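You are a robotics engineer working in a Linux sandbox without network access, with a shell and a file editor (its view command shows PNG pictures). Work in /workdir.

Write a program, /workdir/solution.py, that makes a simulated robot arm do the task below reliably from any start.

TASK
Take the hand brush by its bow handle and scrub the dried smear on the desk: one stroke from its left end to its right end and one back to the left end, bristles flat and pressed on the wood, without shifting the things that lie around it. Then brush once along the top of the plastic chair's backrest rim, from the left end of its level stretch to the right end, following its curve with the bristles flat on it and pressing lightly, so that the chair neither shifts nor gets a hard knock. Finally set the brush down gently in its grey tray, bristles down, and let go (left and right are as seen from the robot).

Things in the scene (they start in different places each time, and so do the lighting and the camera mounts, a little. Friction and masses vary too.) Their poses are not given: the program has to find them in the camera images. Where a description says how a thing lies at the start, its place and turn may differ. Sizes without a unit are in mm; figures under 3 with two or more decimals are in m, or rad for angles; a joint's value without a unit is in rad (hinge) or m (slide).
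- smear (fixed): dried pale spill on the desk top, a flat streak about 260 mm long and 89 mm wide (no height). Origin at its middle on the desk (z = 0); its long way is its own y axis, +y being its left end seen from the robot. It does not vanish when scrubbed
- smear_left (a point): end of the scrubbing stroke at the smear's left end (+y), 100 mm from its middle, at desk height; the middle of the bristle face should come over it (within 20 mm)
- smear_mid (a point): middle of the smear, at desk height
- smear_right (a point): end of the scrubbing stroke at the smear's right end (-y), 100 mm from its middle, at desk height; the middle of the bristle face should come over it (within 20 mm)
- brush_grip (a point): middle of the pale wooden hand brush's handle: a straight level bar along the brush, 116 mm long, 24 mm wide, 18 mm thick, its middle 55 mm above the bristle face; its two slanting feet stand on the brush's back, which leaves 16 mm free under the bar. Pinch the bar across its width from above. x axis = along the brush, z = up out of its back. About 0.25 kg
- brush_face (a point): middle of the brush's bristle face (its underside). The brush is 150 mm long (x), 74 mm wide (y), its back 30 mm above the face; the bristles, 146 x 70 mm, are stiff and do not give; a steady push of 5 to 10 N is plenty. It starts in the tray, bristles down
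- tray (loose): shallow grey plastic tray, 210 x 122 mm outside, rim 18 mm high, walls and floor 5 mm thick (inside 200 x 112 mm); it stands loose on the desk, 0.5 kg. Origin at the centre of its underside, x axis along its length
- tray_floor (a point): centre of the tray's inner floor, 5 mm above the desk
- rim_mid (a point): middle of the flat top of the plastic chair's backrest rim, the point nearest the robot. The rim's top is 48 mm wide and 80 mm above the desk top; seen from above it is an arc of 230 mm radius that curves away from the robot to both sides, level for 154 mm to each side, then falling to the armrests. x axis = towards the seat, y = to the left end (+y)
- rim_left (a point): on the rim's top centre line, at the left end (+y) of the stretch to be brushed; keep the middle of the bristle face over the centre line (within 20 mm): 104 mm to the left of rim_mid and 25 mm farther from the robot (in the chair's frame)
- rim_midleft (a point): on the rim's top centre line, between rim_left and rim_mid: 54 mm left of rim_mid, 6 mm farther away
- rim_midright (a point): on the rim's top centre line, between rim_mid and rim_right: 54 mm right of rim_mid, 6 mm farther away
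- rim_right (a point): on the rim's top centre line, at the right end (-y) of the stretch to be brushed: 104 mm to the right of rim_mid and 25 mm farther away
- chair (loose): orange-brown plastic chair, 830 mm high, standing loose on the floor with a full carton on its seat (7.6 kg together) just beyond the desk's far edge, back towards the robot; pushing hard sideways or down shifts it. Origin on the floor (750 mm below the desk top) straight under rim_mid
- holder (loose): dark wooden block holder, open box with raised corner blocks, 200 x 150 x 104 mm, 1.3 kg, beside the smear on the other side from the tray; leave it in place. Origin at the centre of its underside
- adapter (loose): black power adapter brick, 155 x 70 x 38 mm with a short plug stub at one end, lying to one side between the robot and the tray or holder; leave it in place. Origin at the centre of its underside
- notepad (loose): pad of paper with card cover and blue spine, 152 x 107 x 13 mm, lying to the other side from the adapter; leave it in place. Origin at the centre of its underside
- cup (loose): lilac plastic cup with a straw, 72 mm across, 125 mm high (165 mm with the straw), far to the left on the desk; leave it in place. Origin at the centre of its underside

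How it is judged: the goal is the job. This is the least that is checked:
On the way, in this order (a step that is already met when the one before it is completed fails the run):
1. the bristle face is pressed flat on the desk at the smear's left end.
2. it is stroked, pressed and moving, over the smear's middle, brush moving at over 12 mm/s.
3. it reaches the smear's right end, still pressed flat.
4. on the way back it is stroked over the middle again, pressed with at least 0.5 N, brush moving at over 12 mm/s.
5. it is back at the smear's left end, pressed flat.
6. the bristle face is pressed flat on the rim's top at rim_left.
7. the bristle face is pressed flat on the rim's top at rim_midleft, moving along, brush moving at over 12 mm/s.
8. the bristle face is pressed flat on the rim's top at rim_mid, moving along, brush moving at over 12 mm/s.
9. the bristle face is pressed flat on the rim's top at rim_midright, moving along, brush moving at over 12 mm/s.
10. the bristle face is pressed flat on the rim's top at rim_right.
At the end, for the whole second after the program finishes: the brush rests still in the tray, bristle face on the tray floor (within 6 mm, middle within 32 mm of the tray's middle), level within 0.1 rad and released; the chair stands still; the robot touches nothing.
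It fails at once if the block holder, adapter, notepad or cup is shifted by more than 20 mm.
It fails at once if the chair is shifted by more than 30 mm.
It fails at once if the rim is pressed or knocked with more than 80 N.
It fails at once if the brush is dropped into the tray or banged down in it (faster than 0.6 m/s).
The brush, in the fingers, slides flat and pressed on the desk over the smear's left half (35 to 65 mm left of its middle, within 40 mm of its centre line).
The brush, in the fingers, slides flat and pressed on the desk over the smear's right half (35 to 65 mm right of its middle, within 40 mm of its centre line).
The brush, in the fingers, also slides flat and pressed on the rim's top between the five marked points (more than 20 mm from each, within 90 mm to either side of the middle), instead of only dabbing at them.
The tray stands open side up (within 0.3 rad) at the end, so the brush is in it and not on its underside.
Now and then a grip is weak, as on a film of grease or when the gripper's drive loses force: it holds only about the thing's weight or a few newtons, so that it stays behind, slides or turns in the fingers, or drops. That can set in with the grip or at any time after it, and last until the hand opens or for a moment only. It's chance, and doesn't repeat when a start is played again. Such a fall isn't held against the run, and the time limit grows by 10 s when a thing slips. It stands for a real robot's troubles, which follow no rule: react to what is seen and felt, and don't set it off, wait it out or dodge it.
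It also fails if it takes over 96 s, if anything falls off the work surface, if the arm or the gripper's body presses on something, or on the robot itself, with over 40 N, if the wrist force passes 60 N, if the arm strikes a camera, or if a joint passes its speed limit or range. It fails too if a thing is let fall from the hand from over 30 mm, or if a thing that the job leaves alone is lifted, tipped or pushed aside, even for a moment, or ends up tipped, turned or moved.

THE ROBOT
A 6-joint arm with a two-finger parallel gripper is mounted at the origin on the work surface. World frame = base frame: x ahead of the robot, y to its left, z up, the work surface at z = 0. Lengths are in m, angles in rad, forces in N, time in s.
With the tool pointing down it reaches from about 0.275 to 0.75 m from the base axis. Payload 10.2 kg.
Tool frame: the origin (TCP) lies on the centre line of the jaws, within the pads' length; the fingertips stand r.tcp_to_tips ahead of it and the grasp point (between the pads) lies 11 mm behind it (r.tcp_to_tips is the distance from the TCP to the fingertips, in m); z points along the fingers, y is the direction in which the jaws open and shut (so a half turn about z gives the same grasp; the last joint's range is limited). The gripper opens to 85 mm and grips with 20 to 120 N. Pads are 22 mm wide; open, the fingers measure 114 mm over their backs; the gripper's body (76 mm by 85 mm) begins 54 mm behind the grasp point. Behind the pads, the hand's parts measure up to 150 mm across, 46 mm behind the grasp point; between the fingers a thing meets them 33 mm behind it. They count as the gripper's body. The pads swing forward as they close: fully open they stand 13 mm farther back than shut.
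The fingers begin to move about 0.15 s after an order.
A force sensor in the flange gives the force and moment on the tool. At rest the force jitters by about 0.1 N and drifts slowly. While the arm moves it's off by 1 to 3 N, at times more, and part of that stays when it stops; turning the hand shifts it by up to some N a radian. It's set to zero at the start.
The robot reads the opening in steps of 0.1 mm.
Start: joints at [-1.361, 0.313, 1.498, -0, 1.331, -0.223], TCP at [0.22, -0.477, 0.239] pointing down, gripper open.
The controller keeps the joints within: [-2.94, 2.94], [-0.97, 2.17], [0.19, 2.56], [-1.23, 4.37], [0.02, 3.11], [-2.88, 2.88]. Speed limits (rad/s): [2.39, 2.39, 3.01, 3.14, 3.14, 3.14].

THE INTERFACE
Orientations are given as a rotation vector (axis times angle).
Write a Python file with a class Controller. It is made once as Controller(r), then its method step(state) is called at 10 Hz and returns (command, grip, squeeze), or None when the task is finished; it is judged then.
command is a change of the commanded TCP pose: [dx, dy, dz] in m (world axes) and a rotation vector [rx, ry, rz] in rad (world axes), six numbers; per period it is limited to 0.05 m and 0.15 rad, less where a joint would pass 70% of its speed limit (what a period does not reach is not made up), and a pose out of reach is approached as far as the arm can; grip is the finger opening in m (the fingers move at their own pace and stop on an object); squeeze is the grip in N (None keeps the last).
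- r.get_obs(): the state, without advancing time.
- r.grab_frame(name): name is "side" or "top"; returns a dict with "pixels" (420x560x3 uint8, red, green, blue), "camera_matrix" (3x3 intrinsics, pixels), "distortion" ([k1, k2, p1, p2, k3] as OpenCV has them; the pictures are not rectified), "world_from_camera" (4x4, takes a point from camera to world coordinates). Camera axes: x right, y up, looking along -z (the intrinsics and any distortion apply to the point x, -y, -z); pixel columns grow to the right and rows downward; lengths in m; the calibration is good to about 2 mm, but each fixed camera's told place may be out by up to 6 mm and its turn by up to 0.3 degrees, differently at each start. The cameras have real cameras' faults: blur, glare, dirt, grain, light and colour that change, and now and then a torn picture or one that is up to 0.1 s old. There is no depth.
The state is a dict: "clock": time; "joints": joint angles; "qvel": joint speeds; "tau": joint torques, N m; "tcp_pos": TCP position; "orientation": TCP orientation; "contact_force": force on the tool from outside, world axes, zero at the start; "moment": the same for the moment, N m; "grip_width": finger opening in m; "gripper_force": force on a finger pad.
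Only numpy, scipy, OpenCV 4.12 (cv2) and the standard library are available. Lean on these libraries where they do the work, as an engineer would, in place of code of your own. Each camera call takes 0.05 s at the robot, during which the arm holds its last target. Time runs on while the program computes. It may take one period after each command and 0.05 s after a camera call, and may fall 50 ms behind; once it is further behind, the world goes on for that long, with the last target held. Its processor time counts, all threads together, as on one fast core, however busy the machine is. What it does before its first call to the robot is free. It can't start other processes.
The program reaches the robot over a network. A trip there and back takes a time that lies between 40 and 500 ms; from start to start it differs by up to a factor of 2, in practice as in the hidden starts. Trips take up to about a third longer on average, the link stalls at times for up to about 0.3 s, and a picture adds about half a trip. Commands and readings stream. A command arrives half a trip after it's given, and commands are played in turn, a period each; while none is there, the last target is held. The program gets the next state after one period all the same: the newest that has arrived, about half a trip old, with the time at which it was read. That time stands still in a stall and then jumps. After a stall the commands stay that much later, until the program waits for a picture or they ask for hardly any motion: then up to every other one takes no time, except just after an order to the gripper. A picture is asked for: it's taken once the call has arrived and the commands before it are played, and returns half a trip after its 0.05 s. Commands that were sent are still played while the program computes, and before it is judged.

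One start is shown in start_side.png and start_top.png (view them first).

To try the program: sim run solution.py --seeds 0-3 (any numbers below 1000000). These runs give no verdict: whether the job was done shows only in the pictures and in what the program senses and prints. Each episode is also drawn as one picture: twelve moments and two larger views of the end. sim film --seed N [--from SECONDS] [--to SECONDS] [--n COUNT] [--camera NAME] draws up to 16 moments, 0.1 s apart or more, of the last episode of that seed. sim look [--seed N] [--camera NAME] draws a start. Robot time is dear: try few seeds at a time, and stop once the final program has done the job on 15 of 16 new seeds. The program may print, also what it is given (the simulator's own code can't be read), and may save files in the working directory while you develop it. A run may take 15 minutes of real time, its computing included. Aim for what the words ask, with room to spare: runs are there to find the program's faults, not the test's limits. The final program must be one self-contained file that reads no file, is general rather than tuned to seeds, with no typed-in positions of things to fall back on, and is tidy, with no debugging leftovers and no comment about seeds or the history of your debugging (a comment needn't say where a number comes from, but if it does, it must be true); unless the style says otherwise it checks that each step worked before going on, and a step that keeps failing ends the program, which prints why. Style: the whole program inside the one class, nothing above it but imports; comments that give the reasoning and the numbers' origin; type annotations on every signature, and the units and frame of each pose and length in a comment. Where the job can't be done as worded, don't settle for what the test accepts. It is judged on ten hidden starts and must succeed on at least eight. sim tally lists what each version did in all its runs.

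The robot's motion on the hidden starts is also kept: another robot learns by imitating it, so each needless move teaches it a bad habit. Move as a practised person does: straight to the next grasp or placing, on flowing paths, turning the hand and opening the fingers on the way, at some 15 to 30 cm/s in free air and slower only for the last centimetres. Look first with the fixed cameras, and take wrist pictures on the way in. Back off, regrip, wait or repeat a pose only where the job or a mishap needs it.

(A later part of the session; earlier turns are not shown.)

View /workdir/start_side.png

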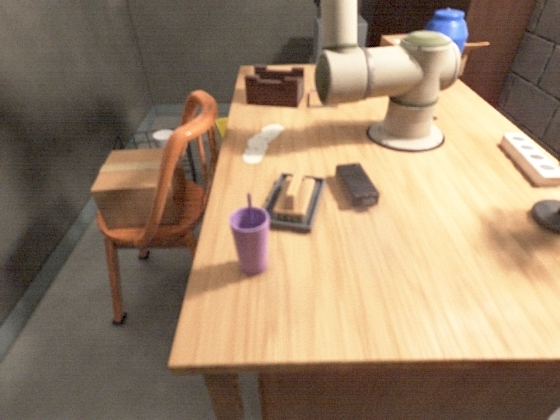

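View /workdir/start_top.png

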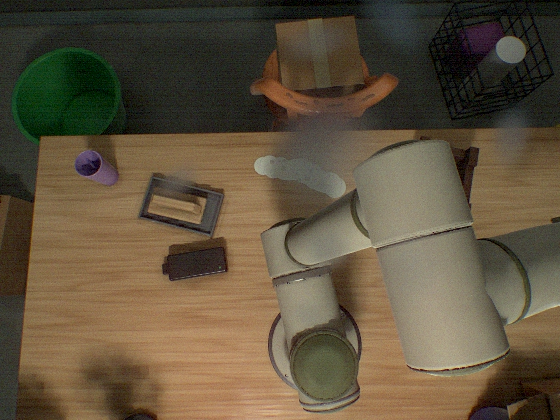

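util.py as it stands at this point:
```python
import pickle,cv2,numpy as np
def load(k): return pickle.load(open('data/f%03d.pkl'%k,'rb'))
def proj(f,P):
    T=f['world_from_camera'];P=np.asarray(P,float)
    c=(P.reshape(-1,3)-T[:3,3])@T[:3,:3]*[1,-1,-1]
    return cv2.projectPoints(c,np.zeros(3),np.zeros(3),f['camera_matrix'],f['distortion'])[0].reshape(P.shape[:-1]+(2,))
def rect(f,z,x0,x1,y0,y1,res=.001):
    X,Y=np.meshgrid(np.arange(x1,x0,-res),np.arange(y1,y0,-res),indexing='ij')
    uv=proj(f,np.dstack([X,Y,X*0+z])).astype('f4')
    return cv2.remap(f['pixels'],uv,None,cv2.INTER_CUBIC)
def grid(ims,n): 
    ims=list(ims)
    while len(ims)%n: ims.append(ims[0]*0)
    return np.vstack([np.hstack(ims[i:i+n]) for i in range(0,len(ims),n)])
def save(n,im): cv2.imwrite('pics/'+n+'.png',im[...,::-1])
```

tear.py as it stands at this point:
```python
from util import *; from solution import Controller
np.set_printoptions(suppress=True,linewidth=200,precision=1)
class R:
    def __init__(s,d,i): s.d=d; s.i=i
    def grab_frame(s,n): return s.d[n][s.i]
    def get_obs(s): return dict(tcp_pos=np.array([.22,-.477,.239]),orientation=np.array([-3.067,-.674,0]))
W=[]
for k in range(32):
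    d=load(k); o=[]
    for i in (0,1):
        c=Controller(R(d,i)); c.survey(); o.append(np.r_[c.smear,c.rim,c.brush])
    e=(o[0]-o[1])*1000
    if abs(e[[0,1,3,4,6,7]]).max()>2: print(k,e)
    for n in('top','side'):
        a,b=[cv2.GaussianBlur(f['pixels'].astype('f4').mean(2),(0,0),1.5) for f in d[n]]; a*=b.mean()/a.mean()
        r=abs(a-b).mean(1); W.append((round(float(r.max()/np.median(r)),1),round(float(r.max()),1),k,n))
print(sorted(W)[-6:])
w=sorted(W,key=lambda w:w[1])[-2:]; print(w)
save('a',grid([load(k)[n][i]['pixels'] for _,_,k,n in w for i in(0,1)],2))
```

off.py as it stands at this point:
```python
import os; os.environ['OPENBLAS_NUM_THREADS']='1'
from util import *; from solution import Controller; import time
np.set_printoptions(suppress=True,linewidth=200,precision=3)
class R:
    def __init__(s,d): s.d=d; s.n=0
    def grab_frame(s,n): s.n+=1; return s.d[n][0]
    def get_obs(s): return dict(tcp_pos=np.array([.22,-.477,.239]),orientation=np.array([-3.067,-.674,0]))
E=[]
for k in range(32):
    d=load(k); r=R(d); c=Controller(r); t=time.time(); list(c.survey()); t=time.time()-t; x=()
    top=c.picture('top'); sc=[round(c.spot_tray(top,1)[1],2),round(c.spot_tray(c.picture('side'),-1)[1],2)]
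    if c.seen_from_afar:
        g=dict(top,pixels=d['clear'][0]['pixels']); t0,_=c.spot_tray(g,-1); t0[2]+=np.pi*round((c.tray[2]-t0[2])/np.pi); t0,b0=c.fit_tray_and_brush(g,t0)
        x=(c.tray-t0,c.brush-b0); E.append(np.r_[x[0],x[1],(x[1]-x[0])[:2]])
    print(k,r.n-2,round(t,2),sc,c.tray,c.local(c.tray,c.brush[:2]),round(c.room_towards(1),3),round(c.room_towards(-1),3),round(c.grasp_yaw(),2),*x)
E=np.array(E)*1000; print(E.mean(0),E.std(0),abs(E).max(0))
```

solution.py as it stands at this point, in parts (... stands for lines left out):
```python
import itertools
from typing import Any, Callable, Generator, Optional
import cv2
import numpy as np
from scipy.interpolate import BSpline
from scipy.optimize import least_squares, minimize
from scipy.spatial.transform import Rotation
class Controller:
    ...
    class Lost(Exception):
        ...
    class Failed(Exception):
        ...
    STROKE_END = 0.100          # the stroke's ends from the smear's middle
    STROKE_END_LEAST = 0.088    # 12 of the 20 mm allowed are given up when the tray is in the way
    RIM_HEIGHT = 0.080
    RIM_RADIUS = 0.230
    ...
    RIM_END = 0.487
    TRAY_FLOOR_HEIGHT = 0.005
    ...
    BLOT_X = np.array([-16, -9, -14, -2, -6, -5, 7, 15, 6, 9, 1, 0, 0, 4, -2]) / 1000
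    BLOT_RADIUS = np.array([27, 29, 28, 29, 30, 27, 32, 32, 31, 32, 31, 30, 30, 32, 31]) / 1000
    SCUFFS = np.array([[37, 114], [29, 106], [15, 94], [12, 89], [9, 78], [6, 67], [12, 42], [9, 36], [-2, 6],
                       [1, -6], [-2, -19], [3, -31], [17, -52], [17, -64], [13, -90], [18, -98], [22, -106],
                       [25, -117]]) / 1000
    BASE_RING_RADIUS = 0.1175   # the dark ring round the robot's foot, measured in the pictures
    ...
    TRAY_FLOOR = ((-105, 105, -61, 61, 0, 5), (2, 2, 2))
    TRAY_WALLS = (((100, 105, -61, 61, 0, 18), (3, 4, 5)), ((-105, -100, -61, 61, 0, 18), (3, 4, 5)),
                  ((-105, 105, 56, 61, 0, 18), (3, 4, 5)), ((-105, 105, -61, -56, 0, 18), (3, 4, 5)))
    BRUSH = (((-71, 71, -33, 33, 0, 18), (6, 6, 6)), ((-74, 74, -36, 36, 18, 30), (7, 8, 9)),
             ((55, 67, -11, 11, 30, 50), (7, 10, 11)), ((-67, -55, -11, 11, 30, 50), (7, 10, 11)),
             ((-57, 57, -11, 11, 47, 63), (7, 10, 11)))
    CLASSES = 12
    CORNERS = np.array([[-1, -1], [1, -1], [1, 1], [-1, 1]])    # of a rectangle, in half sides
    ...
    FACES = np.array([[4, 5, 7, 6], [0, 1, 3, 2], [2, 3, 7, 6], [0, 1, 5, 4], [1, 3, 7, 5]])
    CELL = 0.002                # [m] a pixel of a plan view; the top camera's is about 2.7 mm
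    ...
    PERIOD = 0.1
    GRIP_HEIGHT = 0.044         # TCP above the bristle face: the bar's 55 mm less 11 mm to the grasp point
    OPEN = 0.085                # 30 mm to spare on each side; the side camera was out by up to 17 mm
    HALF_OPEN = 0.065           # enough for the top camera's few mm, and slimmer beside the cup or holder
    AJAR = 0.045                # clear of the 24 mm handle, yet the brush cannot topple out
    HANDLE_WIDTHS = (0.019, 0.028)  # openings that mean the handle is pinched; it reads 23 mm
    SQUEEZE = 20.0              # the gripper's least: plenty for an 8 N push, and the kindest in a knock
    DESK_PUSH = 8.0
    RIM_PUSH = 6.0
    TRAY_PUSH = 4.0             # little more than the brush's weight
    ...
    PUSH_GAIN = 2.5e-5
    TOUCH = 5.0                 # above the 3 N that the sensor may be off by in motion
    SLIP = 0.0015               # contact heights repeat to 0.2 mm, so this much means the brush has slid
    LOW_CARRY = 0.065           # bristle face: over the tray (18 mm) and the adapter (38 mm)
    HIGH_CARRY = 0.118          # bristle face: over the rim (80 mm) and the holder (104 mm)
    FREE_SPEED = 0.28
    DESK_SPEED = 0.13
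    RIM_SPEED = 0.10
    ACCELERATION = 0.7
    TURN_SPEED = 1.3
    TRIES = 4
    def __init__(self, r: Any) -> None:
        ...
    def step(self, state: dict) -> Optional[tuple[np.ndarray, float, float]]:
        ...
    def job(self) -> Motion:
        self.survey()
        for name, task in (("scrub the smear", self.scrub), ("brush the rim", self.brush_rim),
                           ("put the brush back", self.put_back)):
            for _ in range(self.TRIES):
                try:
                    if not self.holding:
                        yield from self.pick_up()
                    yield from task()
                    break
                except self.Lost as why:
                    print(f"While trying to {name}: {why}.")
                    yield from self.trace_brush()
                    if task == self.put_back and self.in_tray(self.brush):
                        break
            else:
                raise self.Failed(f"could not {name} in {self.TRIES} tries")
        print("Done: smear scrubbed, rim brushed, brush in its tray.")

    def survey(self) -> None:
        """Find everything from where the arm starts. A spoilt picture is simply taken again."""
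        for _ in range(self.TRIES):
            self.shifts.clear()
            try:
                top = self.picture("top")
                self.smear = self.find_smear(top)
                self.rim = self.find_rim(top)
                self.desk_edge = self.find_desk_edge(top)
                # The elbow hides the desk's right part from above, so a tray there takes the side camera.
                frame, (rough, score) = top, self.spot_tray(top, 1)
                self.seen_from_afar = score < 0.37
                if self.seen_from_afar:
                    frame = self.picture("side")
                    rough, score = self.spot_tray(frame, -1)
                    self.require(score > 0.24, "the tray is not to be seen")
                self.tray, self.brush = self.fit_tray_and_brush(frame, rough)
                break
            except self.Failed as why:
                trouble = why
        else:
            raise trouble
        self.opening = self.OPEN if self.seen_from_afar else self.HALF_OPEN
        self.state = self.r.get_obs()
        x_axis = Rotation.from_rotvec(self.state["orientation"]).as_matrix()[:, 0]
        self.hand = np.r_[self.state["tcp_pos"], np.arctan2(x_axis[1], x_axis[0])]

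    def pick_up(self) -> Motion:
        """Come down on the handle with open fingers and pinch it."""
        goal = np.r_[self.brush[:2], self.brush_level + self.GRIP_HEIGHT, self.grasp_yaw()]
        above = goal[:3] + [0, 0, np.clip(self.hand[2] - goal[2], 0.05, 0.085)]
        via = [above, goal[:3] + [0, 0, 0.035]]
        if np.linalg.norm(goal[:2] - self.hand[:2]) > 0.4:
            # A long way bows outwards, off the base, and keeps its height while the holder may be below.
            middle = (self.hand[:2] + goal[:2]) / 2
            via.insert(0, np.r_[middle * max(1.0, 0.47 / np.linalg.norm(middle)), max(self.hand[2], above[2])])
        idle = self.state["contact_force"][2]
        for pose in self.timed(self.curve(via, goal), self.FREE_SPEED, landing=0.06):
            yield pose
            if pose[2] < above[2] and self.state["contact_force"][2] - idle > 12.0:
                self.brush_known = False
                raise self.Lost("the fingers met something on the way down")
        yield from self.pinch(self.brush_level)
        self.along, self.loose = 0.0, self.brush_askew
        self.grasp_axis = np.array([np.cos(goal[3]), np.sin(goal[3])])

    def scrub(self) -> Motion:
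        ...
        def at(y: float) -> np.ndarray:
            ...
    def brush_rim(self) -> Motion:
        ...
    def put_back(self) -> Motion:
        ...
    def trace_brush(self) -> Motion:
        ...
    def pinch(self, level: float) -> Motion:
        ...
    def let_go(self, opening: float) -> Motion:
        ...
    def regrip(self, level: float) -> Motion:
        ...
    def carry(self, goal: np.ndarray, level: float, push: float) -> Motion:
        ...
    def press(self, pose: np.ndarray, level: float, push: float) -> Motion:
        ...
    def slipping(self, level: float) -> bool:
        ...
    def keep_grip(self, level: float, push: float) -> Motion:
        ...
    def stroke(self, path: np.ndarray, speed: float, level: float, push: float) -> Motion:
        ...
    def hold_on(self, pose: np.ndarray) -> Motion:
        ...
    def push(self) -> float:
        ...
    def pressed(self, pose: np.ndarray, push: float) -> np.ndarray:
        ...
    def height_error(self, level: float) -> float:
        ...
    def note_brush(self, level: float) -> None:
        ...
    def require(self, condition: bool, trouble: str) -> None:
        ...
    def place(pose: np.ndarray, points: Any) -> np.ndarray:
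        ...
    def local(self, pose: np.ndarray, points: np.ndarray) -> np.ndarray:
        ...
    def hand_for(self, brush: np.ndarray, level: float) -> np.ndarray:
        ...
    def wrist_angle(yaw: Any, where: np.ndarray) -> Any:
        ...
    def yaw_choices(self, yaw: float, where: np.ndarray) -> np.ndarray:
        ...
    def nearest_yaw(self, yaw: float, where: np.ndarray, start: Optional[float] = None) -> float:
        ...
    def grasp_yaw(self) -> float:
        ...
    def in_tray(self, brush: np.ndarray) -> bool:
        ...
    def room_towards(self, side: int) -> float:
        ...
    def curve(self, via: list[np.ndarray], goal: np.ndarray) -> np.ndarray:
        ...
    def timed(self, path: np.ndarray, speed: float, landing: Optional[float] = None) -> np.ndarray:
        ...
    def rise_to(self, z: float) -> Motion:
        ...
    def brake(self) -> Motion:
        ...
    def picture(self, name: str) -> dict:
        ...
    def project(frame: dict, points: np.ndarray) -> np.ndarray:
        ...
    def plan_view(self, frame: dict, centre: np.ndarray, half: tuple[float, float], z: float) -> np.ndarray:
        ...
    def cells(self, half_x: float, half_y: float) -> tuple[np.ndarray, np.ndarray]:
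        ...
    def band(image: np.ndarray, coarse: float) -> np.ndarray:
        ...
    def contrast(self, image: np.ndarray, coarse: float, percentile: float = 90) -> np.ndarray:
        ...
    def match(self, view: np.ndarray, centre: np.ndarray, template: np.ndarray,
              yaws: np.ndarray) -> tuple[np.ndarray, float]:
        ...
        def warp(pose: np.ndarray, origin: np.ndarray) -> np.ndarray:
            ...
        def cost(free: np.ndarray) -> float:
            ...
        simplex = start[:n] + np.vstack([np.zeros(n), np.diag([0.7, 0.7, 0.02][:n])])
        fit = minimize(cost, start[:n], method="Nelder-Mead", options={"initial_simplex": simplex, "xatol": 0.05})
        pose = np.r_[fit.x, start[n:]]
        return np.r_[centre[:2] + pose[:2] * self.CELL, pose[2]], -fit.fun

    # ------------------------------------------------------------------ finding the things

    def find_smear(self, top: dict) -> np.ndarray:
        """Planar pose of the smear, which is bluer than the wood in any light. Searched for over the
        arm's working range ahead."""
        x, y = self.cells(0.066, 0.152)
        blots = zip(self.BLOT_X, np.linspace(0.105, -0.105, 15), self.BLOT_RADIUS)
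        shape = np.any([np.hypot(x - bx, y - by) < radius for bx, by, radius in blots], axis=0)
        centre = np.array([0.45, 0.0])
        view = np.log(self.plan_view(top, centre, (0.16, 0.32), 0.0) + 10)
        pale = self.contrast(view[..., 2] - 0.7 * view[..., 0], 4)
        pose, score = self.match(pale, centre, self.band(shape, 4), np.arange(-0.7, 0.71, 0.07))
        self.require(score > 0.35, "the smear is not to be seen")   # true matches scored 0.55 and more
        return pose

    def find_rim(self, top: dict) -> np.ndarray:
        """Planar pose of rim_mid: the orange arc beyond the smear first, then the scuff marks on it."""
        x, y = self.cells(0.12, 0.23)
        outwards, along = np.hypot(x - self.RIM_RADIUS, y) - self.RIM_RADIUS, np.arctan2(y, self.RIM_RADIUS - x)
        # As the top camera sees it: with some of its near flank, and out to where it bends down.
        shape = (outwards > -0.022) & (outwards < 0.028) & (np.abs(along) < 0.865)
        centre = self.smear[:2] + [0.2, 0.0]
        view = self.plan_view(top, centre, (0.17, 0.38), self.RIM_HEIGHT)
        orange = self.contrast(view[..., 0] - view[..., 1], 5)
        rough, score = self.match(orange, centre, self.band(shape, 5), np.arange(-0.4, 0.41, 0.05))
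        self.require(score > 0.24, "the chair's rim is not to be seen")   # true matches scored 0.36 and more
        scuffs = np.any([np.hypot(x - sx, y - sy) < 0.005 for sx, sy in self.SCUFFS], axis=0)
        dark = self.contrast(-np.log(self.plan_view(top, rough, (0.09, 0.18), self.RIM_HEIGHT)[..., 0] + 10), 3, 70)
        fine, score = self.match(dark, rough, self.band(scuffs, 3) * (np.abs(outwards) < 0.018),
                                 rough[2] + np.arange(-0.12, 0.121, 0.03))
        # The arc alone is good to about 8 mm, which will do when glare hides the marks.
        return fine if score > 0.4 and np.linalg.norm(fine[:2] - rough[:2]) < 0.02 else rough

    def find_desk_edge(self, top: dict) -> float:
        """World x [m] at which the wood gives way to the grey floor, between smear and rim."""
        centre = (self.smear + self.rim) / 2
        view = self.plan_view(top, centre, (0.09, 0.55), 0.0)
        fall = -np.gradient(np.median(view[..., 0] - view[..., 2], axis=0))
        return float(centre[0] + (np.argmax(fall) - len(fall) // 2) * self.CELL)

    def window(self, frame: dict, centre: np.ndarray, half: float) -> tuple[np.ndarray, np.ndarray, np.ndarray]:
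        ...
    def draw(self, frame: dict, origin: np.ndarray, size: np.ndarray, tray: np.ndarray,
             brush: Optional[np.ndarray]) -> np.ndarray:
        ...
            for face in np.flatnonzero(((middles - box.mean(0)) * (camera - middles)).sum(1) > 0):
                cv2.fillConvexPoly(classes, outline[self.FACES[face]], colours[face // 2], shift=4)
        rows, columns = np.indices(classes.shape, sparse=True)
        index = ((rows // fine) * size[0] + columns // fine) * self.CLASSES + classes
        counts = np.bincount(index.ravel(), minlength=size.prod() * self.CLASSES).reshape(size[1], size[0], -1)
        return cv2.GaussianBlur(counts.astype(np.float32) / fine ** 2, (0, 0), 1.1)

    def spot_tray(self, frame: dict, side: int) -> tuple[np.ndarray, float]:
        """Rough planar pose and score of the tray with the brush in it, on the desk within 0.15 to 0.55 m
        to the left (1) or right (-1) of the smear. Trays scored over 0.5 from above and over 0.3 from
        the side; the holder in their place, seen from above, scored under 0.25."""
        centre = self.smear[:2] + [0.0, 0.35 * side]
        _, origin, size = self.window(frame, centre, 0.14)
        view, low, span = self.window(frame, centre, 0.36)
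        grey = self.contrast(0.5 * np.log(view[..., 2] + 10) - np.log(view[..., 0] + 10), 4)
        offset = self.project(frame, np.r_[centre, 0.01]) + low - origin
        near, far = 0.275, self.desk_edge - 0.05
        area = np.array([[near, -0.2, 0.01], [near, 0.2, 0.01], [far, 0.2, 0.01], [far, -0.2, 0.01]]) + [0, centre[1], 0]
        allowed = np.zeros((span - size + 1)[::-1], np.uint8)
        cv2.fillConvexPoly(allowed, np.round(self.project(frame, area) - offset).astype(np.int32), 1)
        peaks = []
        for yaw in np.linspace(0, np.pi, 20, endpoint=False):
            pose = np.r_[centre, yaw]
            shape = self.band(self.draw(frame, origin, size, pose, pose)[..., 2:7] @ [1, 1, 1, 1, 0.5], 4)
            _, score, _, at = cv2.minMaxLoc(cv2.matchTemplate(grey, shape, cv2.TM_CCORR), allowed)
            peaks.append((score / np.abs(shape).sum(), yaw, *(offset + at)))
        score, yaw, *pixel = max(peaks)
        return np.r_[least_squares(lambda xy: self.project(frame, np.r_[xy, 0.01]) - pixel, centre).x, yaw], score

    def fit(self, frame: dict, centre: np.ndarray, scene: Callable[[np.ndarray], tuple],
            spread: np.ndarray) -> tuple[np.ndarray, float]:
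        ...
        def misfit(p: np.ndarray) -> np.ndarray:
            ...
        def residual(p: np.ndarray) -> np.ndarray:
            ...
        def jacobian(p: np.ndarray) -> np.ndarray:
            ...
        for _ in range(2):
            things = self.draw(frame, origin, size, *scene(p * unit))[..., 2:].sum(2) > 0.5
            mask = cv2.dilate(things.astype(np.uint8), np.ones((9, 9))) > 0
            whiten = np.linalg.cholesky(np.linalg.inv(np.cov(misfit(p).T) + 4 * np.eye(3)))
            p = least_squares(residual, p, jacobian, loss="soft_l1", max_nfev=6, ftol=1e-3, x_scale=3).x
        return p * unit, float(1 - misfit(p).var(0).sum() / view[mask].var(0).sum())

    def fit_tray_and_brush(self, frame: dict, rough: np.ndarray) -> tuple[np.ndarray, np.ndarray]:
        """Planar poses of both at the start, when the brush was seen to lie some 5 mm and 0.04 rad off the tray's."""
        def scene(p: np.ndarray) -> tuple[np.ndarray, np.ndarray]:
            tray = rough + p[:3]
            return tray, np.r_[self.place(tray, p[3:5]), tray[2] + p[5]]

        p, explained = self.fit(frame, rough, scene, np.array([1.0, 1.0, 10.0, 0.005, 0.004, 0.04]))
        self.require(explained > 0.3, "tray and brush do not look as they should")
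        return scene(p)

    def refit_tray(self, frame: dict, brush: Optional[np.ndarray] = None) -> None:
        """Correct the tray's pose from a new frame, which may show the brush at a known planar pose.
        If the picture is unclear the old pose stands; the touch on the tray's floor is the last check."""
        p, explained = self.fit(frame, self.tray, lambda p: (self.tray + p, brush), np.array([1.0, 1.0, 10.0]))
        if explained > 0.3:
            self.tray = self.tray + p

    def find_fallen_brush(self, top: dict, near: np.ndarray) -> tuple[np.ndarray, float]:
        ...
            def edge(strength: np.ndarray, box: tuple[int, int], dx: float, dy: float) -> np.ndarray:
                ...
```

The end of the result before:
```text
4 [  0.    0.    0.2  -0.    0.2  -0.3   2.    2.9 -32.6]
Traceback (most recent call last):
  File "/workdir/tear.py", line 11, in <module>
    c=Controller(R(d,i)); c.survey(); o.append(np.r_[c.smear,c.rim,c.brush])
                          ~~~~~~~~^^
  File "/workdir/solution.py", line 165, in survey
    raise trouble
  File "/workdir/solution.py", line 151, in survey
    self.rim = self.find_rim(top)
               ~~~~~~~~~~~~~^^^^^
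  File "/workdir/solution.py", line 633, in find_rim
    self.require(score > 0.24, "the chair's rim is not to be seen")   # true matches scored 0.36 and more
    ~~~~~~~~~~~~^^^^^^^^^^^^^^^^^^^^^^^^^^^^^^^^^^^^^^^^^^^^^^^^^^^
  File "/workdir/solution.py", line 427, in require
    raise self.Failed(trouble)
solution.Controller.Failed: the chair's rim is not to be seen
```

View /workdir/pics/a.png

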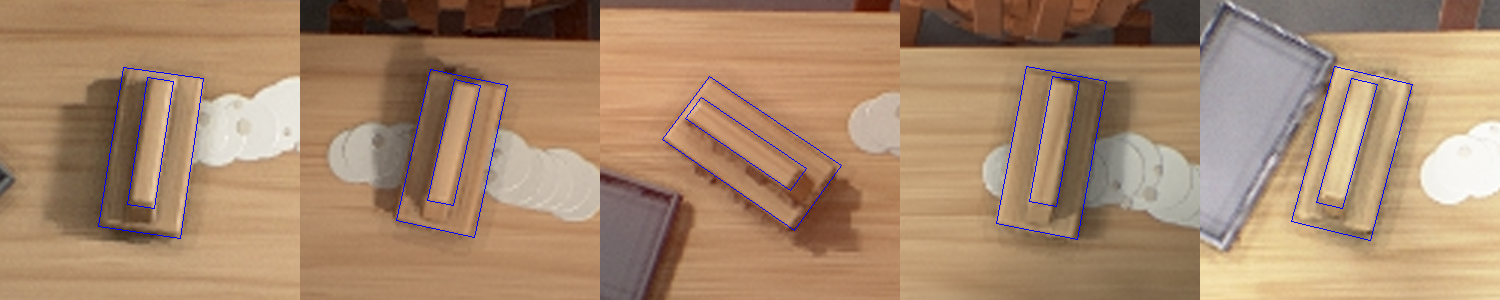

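```bash
cd /workdir; python3 - <<'E'
s=open('tear.py').read()
s=s.replace("c=Controller(R(d,i)); c.survey(); o","c=Controller(R(d,i))\n        try: c.survey()\n        except Exception as x: print(k,i,x)\n        o").replace("[-2:]","[-3:]")
open('tear.py','w').write(s)
E
python3 tear.py
```

View /workdir/pics/a.png

```text
4 [  0.    0.    0.2  -0.    0.2  -0.3   2.    2.9 -32.6]
9 1 the chair's rim is not to be seen
9 [ -0.   -0.   -1.5 646.7 -31.4 -65.3 480.8 375.5 288.9]
21 [ -0.   -0.    0.9  -0.    0.1   0.1  -0.    2.4 -13.1]
[(3.0, 1.8, 18, 'side'), (3.0, 2.4, 13, 'top'), (3.0, 3.0, 31, 'top'), (3.4, 0.2, 19, 'side'), (3.7, 1.4, 12, 'top'), (4.0, 1.9, 16, 'side')]
[(2.0, 19.6, 8, 'top'), (1.6, 28.8, 22, 'top'), (2.0, 46.2, 20, 'top')]
```

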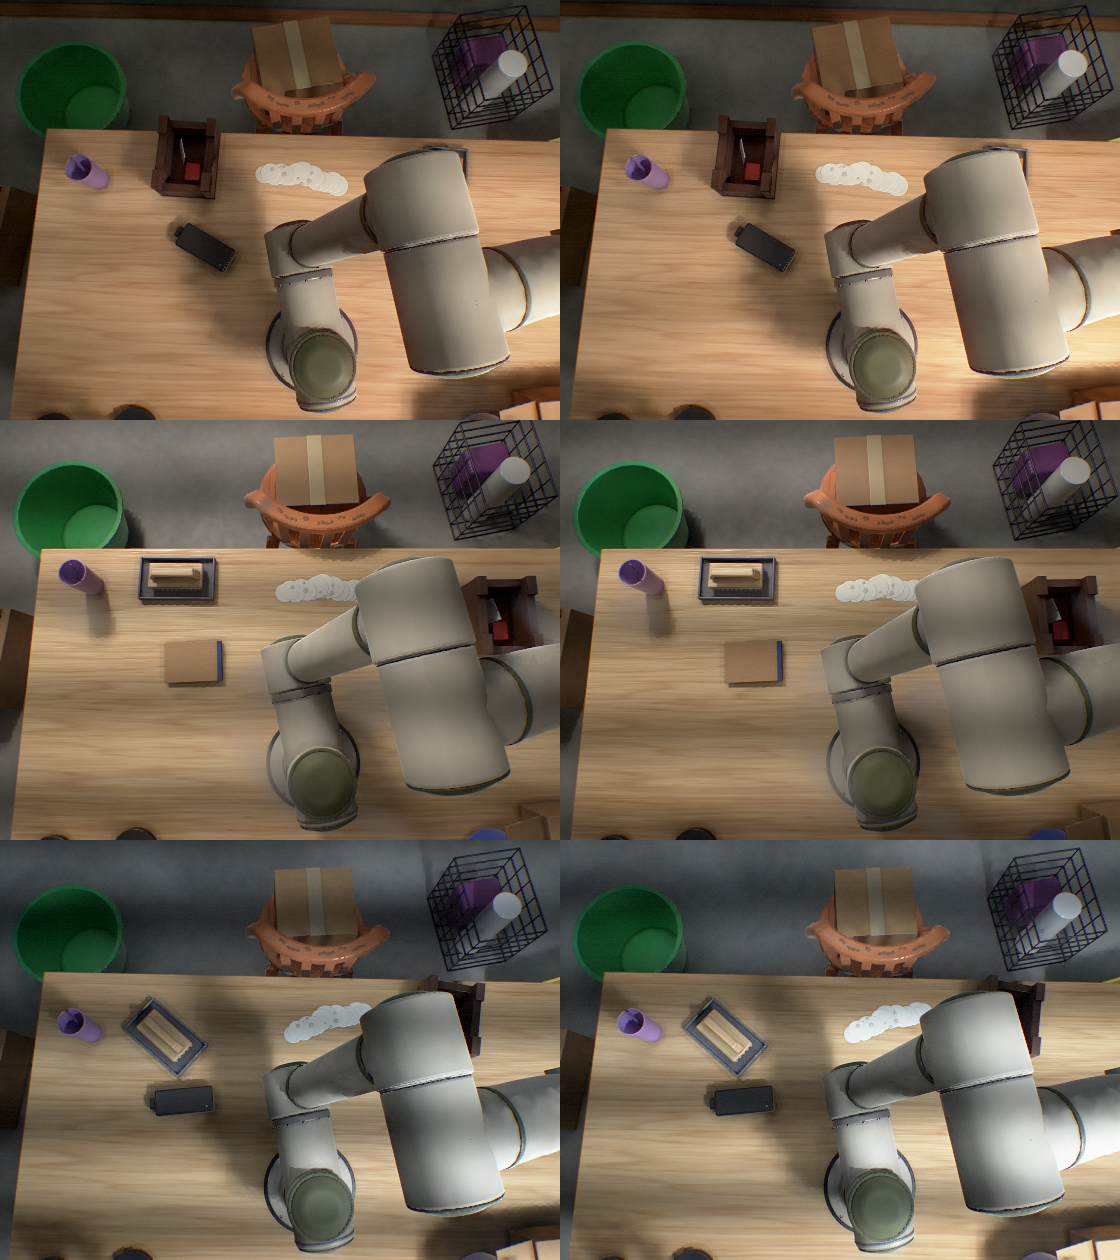

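```bash
cd /workdir; cat > r9.py <<'E'
from util import *; from solution import Controller
np.set_printoptions(suppress=True,linewidth=200,precision=3)
d=load(9); c=Controller(None); c.smear=np.array([.48,.05,0]); ims=[]
m=c.match
def mm(v,*a):
    o=m(v,*a); print(o); ims.append(cv2.resize(np.dstack([(v.T[::-1,::-1]*127+128).astype('u1')]*3),(560,260))); return o
c.match=mm
for i in (0,1):
    try: c.find_rim(d['top'][i])
    except Exception as e: print(e)
save('a',np.vstack([grid([f['pixels'] for f in d['top']],2),grid([ims[0],ims[2]],2)]))
E
python3 r9.py
```

View /workdir/pics/a.png

```text
(array([ 0.65 , -0.022, -0.068]), np.float64(0.4015273451805115))
(array([ 0.651, -0.027, -0.065]), np.float64(0.5864976644515991))
(array([ 0.658, -0.029, -0.105]), np.float64(0.23820212483406067))
the chair's rim is not to be seen
```

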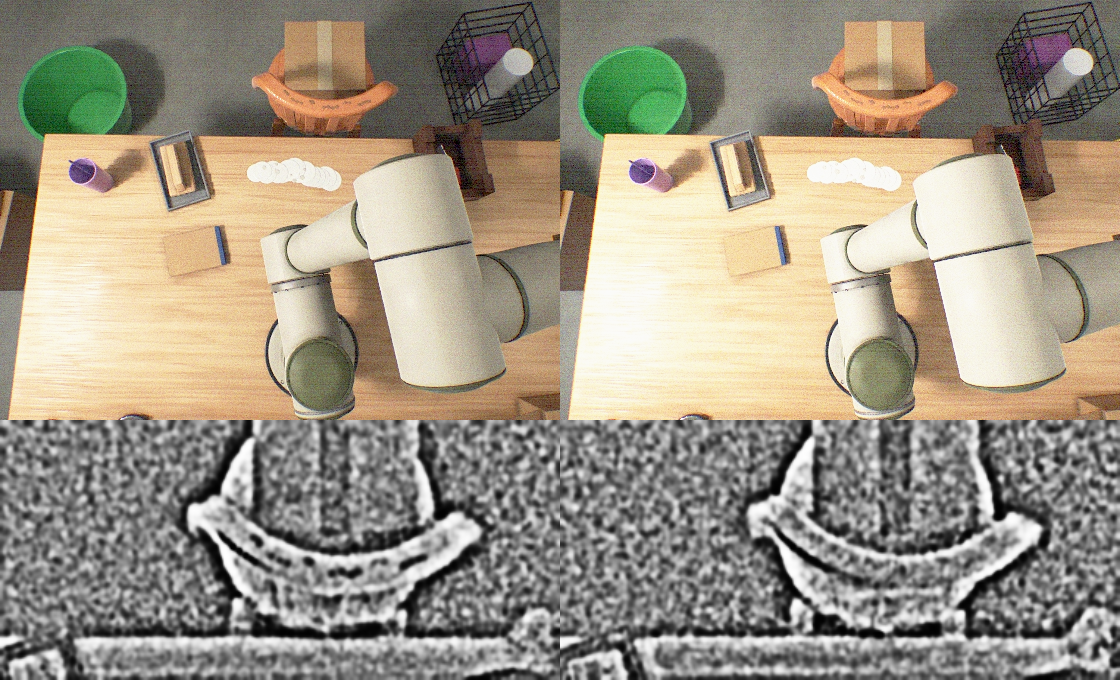

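```bash
cd /workdir; python3 - <<'E'
s=open('solution.py').read()
i=s.index("        orange = self.contrast("); j=s.index("    def find_desk_edge")
s=s[:i]+'''        orange = self.contrast(view @ [1.0, -0.6, -0.4], 5)
        rough, arc_score = self.match(orange, centre, self.band(shape, 5), np.arange(-0.4, 0.41, 0.05))
        scuffs = np.any([np.hypot(x - sx, y - sy) < 0.005 for sx, sy in self.SCUFFS], axis=0)
        # Red and green together, as red alone clips in strong light.
        dark = -np.log(self.plan_view(top, rough, (0.09, 0.18), self.RIM_HEIGHT)[..., :2].mean(2) + 10)
        fine, score = self.match(self.contrast(dark, 3, 70), rough, self.band(scuffs, 3) * (np.abs(outwards) < 0.018),
                                 rough[2] + np.arange(-0.12, 0.121, 0.03))
        self.dbg=(arc_score,score)
        if score > 0.35 and np.linalg.norm(fine[:2] - rough[:2]) < 0.025:
            return fine
        # The arc alone is good to about 8 mm, which will do when glare hides the marks.
        self.require(arc_score > 0.25, "the chair's rim is not to be seen")
        return rough

'''+s[j:]
open('solution.py','w').write(s)
E
cat > stress.py <<'E'
import os; os.environ['OPENBLAS_NUM_THREADS']='1'
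from util import *; from solution import Controller
from multiprocessing import Pool
np.set_printoptions(suppress=True,linewidth=200,precision=0)
class R:
    def __init__(s,d,i,g=1,n=0): s.d=d; s.i=i; s.g=g; s.n=n
    def grab_frame(s,n):
        f=dict(s.d[n][s.i]); f['pixels']=(f['pixels']*float(s.g)+np.random.randn(420,560,3)*s.n).clip(0,255).astype('u1'); return f
    def get_obs(s): return dict(tcp_pos=np.array([.22,-.477,.239]),orientation=np.array([-3.067,-.674,0]))
def one(k):
    d=load(k); o=[]; out=[]; sc=[]
    for a in ((0,1,0),(1,1,0),(1,.5,8),(0,1.25,5),(1,1.45,0)):
        c=Controller(R(d,*a))
        try: c.survey()
        except Exception as x: out.append(f'{k} {a} {x}'); continue
        o.append(np.r_[c.smear,c.rim,c.brush,c.desk_edge]); e=(o[-1]-o[0])*1000; sc.append(getattr(c,'dbg',(0,0)))
        if abs(e[[0,1,3,4,6,7,9]]).max()>6: out.append(f'{k} {a} {e} {c.seen_from_afar}')
    return out,sc
r=Pool(4).map(one,range(32))
for o,_ in r:
    for l in o: print(l)
print(np.min([x for _,s in r for x in s[:2]],0)*100)
E
python3 stress.py
```

```text
4 (1, 1.45, 0) [ -0.  -0.  -1.   0.  -0.  -0.  -2. -10. -40.  -0.] True
6 (1, 1.45, 0) the tray is not to be seen
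9 (1, 1.45, 0) the smear is not to be seen
10 (1, 1.45, 0) [ -0.  -0.   0.   0.   0.  -1.  -1.  -7. -32.  -2.] True
11 (0, 1.25, 5) [  -2.    0.    2.   -2.    1.   -2.   69. -147.  318.   -2.] True
11 (1, 1.45, 0) the smear is not to be seen
12 (1, 1.45, 0) the chair's rim is not to be seen
15 (1, 1.45, 0) the tray is not to be seen
16 (1, 1.45, 0) [   0.   -0.   -2.  -49.   46. -236.    1.   -0.    4.    2.] False
18 (1, 1.45, 0) the chair's rim is not to be seen
21 (1, 1.45, 0) the tray is not to be seen
23 (0, 1.25, 5) [    0.    -0.    -0.    -0.     0.    -3.   -36.    -9. -1487.    -0.] True
23 (1, 1.45, 0) [   0.   -0.    1.   -0.    1.    0.  -22.  -73. -124.   -0.] True
25 (1, 1.45, 0) tray and brush do not look as they should
26 (0, 1.25, 5) the tray is not to be seen
26 (1, 1.45, 0) the tray is not to be seen
28 (0, 1.25, 5) the tray is not to be seen
28 (1, 1.45, 0) [   0.   -0.    1.   -0.    0.   -0.   -4. -104.  258.   -4.] True
30 (0, 1.25, 5) the tray is not to be seen
30 (1, 1.45, 0) [  0.  -0.  -0.   0.   0.   1. -54. -93.  17.   0.] True
[31. 49.]
```

```bash
cd /workdir; python3 -c "
from util import *
save('a',grid([cv2.resize((load(k)['side'][0]['pixels'][50:150,220:370]*g).clip(0,255).astype('u1'),None,fx=2.4,fy=2.4,interpolation=cv2.INTER_CUBIC) for g in (1.,1.25) for k in (11,23,26,28,30)],5))"
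```

View /workdir/pics/a.png

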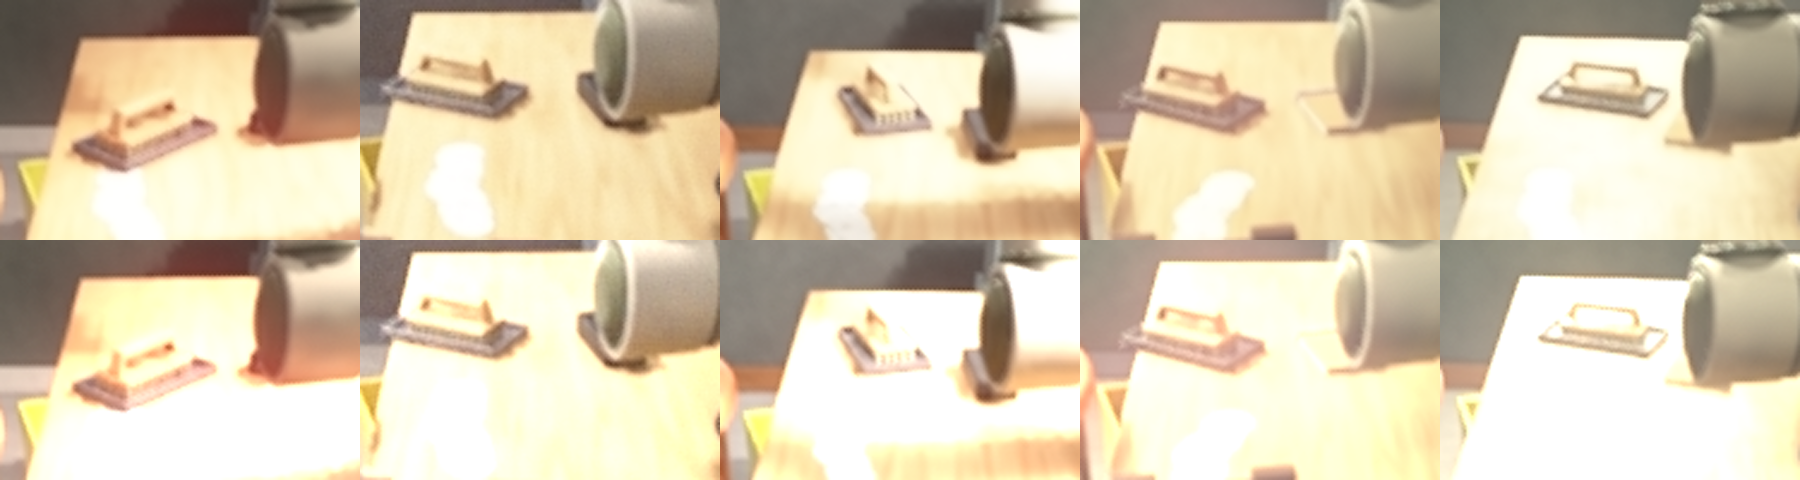

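```bash
cd /workdir; cat > feat.py <<'E'
import os; os.environ['OPENBLAS_NUM_THREADS']='1'
from util import *; from multiprocessing import Pool
np.set_printoptions(suppress=True,linewidth=220,precision=2)
src=open('solution.py').read()
class R:
    def __init__(s,d,i,g=1,n=0): s.d=d; s.i=i; s.g=g; s.n=n
    def grab_frame(s,n):
        f=dict(s.d[n][s.i]); f['pixels']=(f['pixels']*float(s.g)+np.random.randn(420,560,3)*s.n).clip(0,255).astype('u1'); return f
    def get_obs(s): return dict(tcp_pos=np.array([.22,-.477,.239]),orientation=np.array([-3.067,-.674,0]))
def mk(w,pc,norm):
    s=src.replace("0.5 * np.log(view[..., 2] + 10) - np.log(view[..., 0] + 10), 4)",f"np.log(view+10)@{w}, 4, {pc})")
    if norm: s=s.replace("cv2.matchTemplate(grey, shape, cv2.TM_CCORR)","cv2.matchTemplate(grey, shape, cv2.TM_CCORR)/np.sqrt(cv2.matchTemplate(grey**2, abs(shape), cv2.TM_CCORR)/abs(shape).sum()+.02)")
    g={}; exec(s,g); return g['Controller']
C0=mk([-1,0,.5],90,0); T=[]
for k in range(32):
    c=C0(R(load(k),0)); c.survey(); T.append(c)
def one(a):
    C=mk(*a); S={'side':[], 'top':[]}; bad=[]; H=[]
    for k,t in enumerate(T):
        for g in ((1,1,0),(1,.5,8),(0,1.25,5),(1,1.45,0)):
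            c=C(R(t.r.d,*g)); c.smear,c.desk_edge,c.shifts=t.smear,t.desk_edge,t.shifts
            n='side' if t.seen_from_afar else 'top'
            p,q=c.spot_tray(c.picture(n),-1 if t.seen_from_afar else 1)
            if np.hypot(*(p-t.tray)[:2])>.035 or abs((p[2]-t.tray[2]+1.57)%np.pi-1.57)>.25: bad.append((k,g[1],round(float(q),2)))
            else: S[n].append(q)
            if t.seen_from_afar: H.append(c.spot_tray(c.picture('top'),1)[1])
    return a,np.percentile(S['side'],[0,10,50]),np.percentile(S['top'],[0,10,50]),round(float(max(H)),2),bad
for r in Pool(4).map(one,[(w,pc,n) for w in([-1,0,.5],[-1,0,.2],[-.5,-.5,0]) for pc,n in((90,0),(75,0),(90,1))]): print(*r)
E
python3 feat.py
```

```text
([-1, 0, 0.5], 90, 0) [0.24 0.32 0.45] [0.39 0.5  0.58] 0.24 [(6, 1.45, 0.2), (11, 1.25, 0.28), (11, 1.45, 0.3), (15, 1.45, 0.21), (21, 1.45, 0.2), (23, 1.25, 0.26), (23, 1.45, 0.24), (25, 1.45, 0.27), (26, 1.25, 0.18), (26, 1.45, 0.2), (28, 1.25, 0.22), (28, 1.45, 0.27), (30, 1.25, 0.22), (30, 1.45, 0.24)]
([-1, 0, 0.5], 75, 0) [0.32 0.42 0.56] [0.47 0.61 0.72] 0.32 [(6, 1.45, 0.28), (11, 1.25, 0.36), (11, 1.45, 0.38), (15, 1.45, 0.27), (21, 1.45, 0.24), (23, 1.25, 0.34), (23, 1.45, 0.32), (25, 1.45, 0.34), (26, 1.25, 0.25), (26, 1.45, 0.26), (28, 1.25, 0.28), (28, 1.45, 0.37), (30, 1.25, 0.27), (30, 1.45, 0.32)]
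([-1, 0, 0.5], 90, 1) [0.44 0.62 0.71] [0.59 0.72 0.81] 0.46 [(4, 1.45, 0.49), (11, 1.25, 0.49), (11, 1.45, 0.51), (15, 1.45, 0.44), (21, 1.45, 0.39), (23, 1.25, 0.51), (23, 1.45, 0.49), (25, 1.45, 0.54), (26, 1.25, 0.49), (26, 1.45, 0.44), (28, 1.25, 0.49), (28, 1.45, 0.56), (30, 1.25, 0.39), (30, 1.45, 0.44)]
([-1, 0, 0.2], 90, 0) [0.29 0.34 0.45] [0.39 0.44 0.52] 0.24 [(11, 1.25, 0.17), (11, 1.45, 0.18), (21, 1.45, 0.3), (23, 1.25, 0.3), (23, 1.45, 0.23), (26, 1.25, 0.21), (26, 1.45, 0.21), (28, 1.25, 0.24), (28, 1.45, 0.25), (30, 1.25, 0.19), (30, 1.45, 0.22)]
([-1, 0, 0.2], 75, 0) [0.38 0.46 0.57] [0.49 0.54 0.66] 0.34 [(11, 1.25, 0.26), (11, 1.45, 0.29), (23, 1.25, 0.45), (23, 1.45, 0.28), (26, 1.25, 0.28), (26, 1.45, 0.27), (28, 1.25, 0.28), (28, 1.45, 0.31), (30, 1.25, 0.26), (30, 1.45, 0.27)]
([-1, 0, 0.2], 90, 1) [0.48 0.63 0.71] [0.58 0.66 0.75] 0.44 [(11, 1.25, 0.49), (11, 1.45, 0.4), (23, 1.25, 0.61), (23, 1.45, 0.42), (26, 1.25, 0.42), (26, 1.45, 0.39), (28, 1.25, 0.46), (28, 1.45, 0.49), (30, 1.45, 0.4)]
([-0.5, -0.5, 0], 90, 0) [0.22 0.33 0.43] [0.35 0.37 0.46] 0.25 [(21, 1.45, 0.34), (23, 1.45, 0.24), (25, 1.25, 0.37), (25, 1.45, 0.36), (26, 1.45, 0.22), (28, 1.45, 0.25), (30, 1.45, 0.2)]
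([-0.5, -0.5, 0], 75, 0) [0.35 0.44 0.55] [0.44 0.47 0.56] 0.34 [(21, 1.45, 0.44), (25, 1.25, 0.49), (25, 1.45, 0.49), (26, 1.45, 0.28), (28, 1.45, 0.3), (30, 1.45, 0.26)]
([-0.5, -0.5, 0], 90, 1) [0.45 0.59 0.69] [0.5  0.55 0.65] 0.45 [(21, 1.45, 0.57), (23, 1.25, 0.6), (23, 1.45, 0.53), (26, 1.45, 0.39), (28, 1.25, 0.56), (28, 1.45, 0.5)]
```

```bash
cd /workdir; python3 - <<'E'
s=open('solution.py').read()
def rep(a,b):
    global s
    assert s.count(a)==1,(s.count(a),a); s=s.replace(a,b)
def between(a,b,new):
    global s
    i=s.index(a); j=s.index(b,i); s=s[:i]+new+s[j:]
rep("        self.dbg=(arc_score,score)\n","")
rep("        self.survey()\n","        yield from self.survey()\n")
between("    def survey(","    def pick_up(",'''    def survey(self) -> Motion:
        """Find everything, as a rule without moving from where the arm starts."""
        top = self.retried(self.find_work)
        self.state = self.r.get_obs()
        x_axis = Rotation.from_rotvec(self.state["orientation"]).as_matrix()[:, 0]
        self.hand = np.r_[self.state["tcp_pos"], np.arctan2(x_axis[1], x_axis[0])]
        # The elbow hides the desk's right part from above, so a tray there takes the side camera.
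        if self.find_tray(top, 1):
            self.opening = self.HALF_OPEN
            return
        self.seen_from_afar = self.find_tray(self.picture("side"), -1)
        if self.seen_from_afar:
            return
        print("The side picture is too poor to place the tray: swinging the elbow out of the top camera's way.")
        self.opening = self.HALF_OPEN
        swing = [np.r_[self.place(np.array([0.0, 0.0, turn]), self.hand[:3]), self.hand[3] + turn]
                 for turn in np.linspace(0, -0.7, 50)]
        yield from self.timed(np.array(swing), self.FREE_SPEED)
        self.retried(lambda: self.require(any(self.find_tray(self.picture("top"), side) for side in (-1, 1)),
                                          "the tray with the brush is not to be seen"))

    def retried(self, look: Callable[[], Any]) -> Any:
        """Pictures are spoilt now and then, so a look that fails is repeated."""
        for _ in range(self.TRIES - 1):
            try:
                return look()
            except self.Failed:
                continue
        return look()

''')
rep('''    def find_smear(''','''    def find_work(self) -> dict:
        """Place the smear, the rim and the desk's edge in a new top frame, which is returned."""
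        self.shifts.clear()
        top = self.picture("top")
        self.smear = self.find_smear(top)
        self.rim = self.find_rim(top)
        self.desk_edge = self.find_desk_edge(top)
        return top

    def find_smear(''')
between("    def spot_tray(","        centre = self.smear[:2] + [0.0, 0.35",'''    def spot_tray(self, frame: dict, side: int, mix: tuple[float, float, float]) -> tuple[np.ndarray, float]:
        """Rough planar pose and score of the tray with the brush in it, on the desk within 0.15 to 0.55 m
        to the left (1) or right (-1) of the smear. `mix` weighs the colours so that the tray stands out."""
''')
rep("self.contrast(0.5 * np.log(view[..., 2] + 10) - np.log(view[..., 0] + 10), 4)","self.contrast(np.log(view + 10) @ mix, 4)")
between("    def fit_tray_and_brush(","    def refit_tray",'''    def find_tray(self, frame: dict, side: int) -> bool:
        """Place the tray and the brush in it, if they are clearly seen to the left (1) or right (-1) of the smear."""
        # The tray is darker and bluer than wood. True matches scored 0.3 (washed out) to 0.7, false ones
        # up to 0.3; so a low score counts only if darkness alone leads to the same pose.
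        rough, score = self.spot_tray(frame, side, (-1.0, 0.0, 0.5))
        if score < 0.28:
            return False
        if score < 0.36:
            gap = self.spot_tray(frame, side, (-0.5, -0.5, 0.0))[0] - rough
            if np.linalg.norm(gap[:2]) > 0.02 or abs(np.sin(gap[2])) > 0.2:
                return False

        def scene(p: np.ndarray) -> tuple[np.ndarray, np.ndarray]:
            tray = rough + p[:3]
            return tray, np.r_[self.place(tray, p[3:5]), tray[2] + p[5]]

        # In top pictures the brush lay some 5 mm and 0.04 rad off the tray's pose, which steadies a fit from afar.
        p, explained = self.fit(frame, rough, scene, np.array([1.0, 1.0, 10.0, 0.005, 0.004, 0.04]))
        self.tray, self.brush = scene(p)
        return explained > 0.3

''')
open('solution.py','w').write(s)
t=open('stress.py').read()
t=t.replace("try: c.survey()\n","try:\n            if next(c.survey(),None) is not None: out.append(f'{k} {a} swing'); continue\n")
open('stress.py','w').write(t)
E
python3 stress.py
```

```text
The side picture is too poor to place the tray: swinging the elbow out of the top camera's way.
The side picture is too poor to place the tray: swinging the elbow out of the top camera's way.
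The side picture is too poor to place the tray: swinging the elbow out of the top camera's way.
The side picture is too poor to place the tray: swinging the elbow out of the top camera's way.
The side picture is too poor to place the tray: swinging the elbow out of the top camera's way.
The side picture is too poor to place the tray: swinging the elbow out of the top camera's way.
The side picture is too poor to place the tray: swinging the elbow out of the top camera's way.
The side picture is too poor to place the tray: swinging the elbow out of the top camera's way.
The side picture is too poor to place the tray: swinging the elbow out of the top camera's way.
The side picture is too poor to place the tray: swinging the elbow out of the top camera's way.
The side picture is too poor to place the tray: swinging the elbow out of the top camera's way.
The side picture is too poor to place the tray: swinging the elbow out of the top camera's way.
The side picture is too poor to place the tray: swinging the elbow out of the top camera's way.
The side picture is too poor to place the tray: swinging the elbow out of the top camera's way.
The side picture is too poor to place the tray: swinging the elbow out of the top camera's way.
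The side picture is too poor to place the tray: swinging the elbow out of the top camera's way.
The side picture is too poor to place the tray: swinging the elbow out of the top camera's way.
The side picture is too poor to place the tray: swinging the elbow out of the top camera's way.
4 (1, 1.45, 0) swing
6 (1, 1.45, 0) swing
9 (1, 1.45, 0) the smear is not to be seen
10 (1, 1.45, 0) [ -0.  -0.   0.   0.   0.  -1.  -1.  -7. -32.  -2.] True
11 (0, 1.25, 5) swing
11 (1, 1.45, 0) the smear is not to be seen
12 (1, 1.45, 0) the chair's rim is not to be seen
15 (1, 1.45, 0) swing
16 (1, 1.45, 0) [   0.   -0.   -2.  -49.   46. -236.    1.   -0.    4.    2.] False
18 (1, 1.45, 0) the chair's rim is not to be seen
21 (1, 1.45, 0) swing
23 (0, 1.25, 5) swing
23 (1, 1.45, 0) swing
25 (0, 1.25, 5) swing
25 (1, 1.45, 0) swing
26 (0, 1.25, 5) swing
26 (1, 1.45, 0) swing
28 (1, 0.5, 8) swing
28 (0, 1.25, 5) swing
28 (1, 1.45, 0) swing
29 (1, 1.45, 0) swing
30 (1, 0.5, 8) swing
30 (0, 1.25, 5) swing
30 (1, 1.45, 0) swing
[0 0]
```

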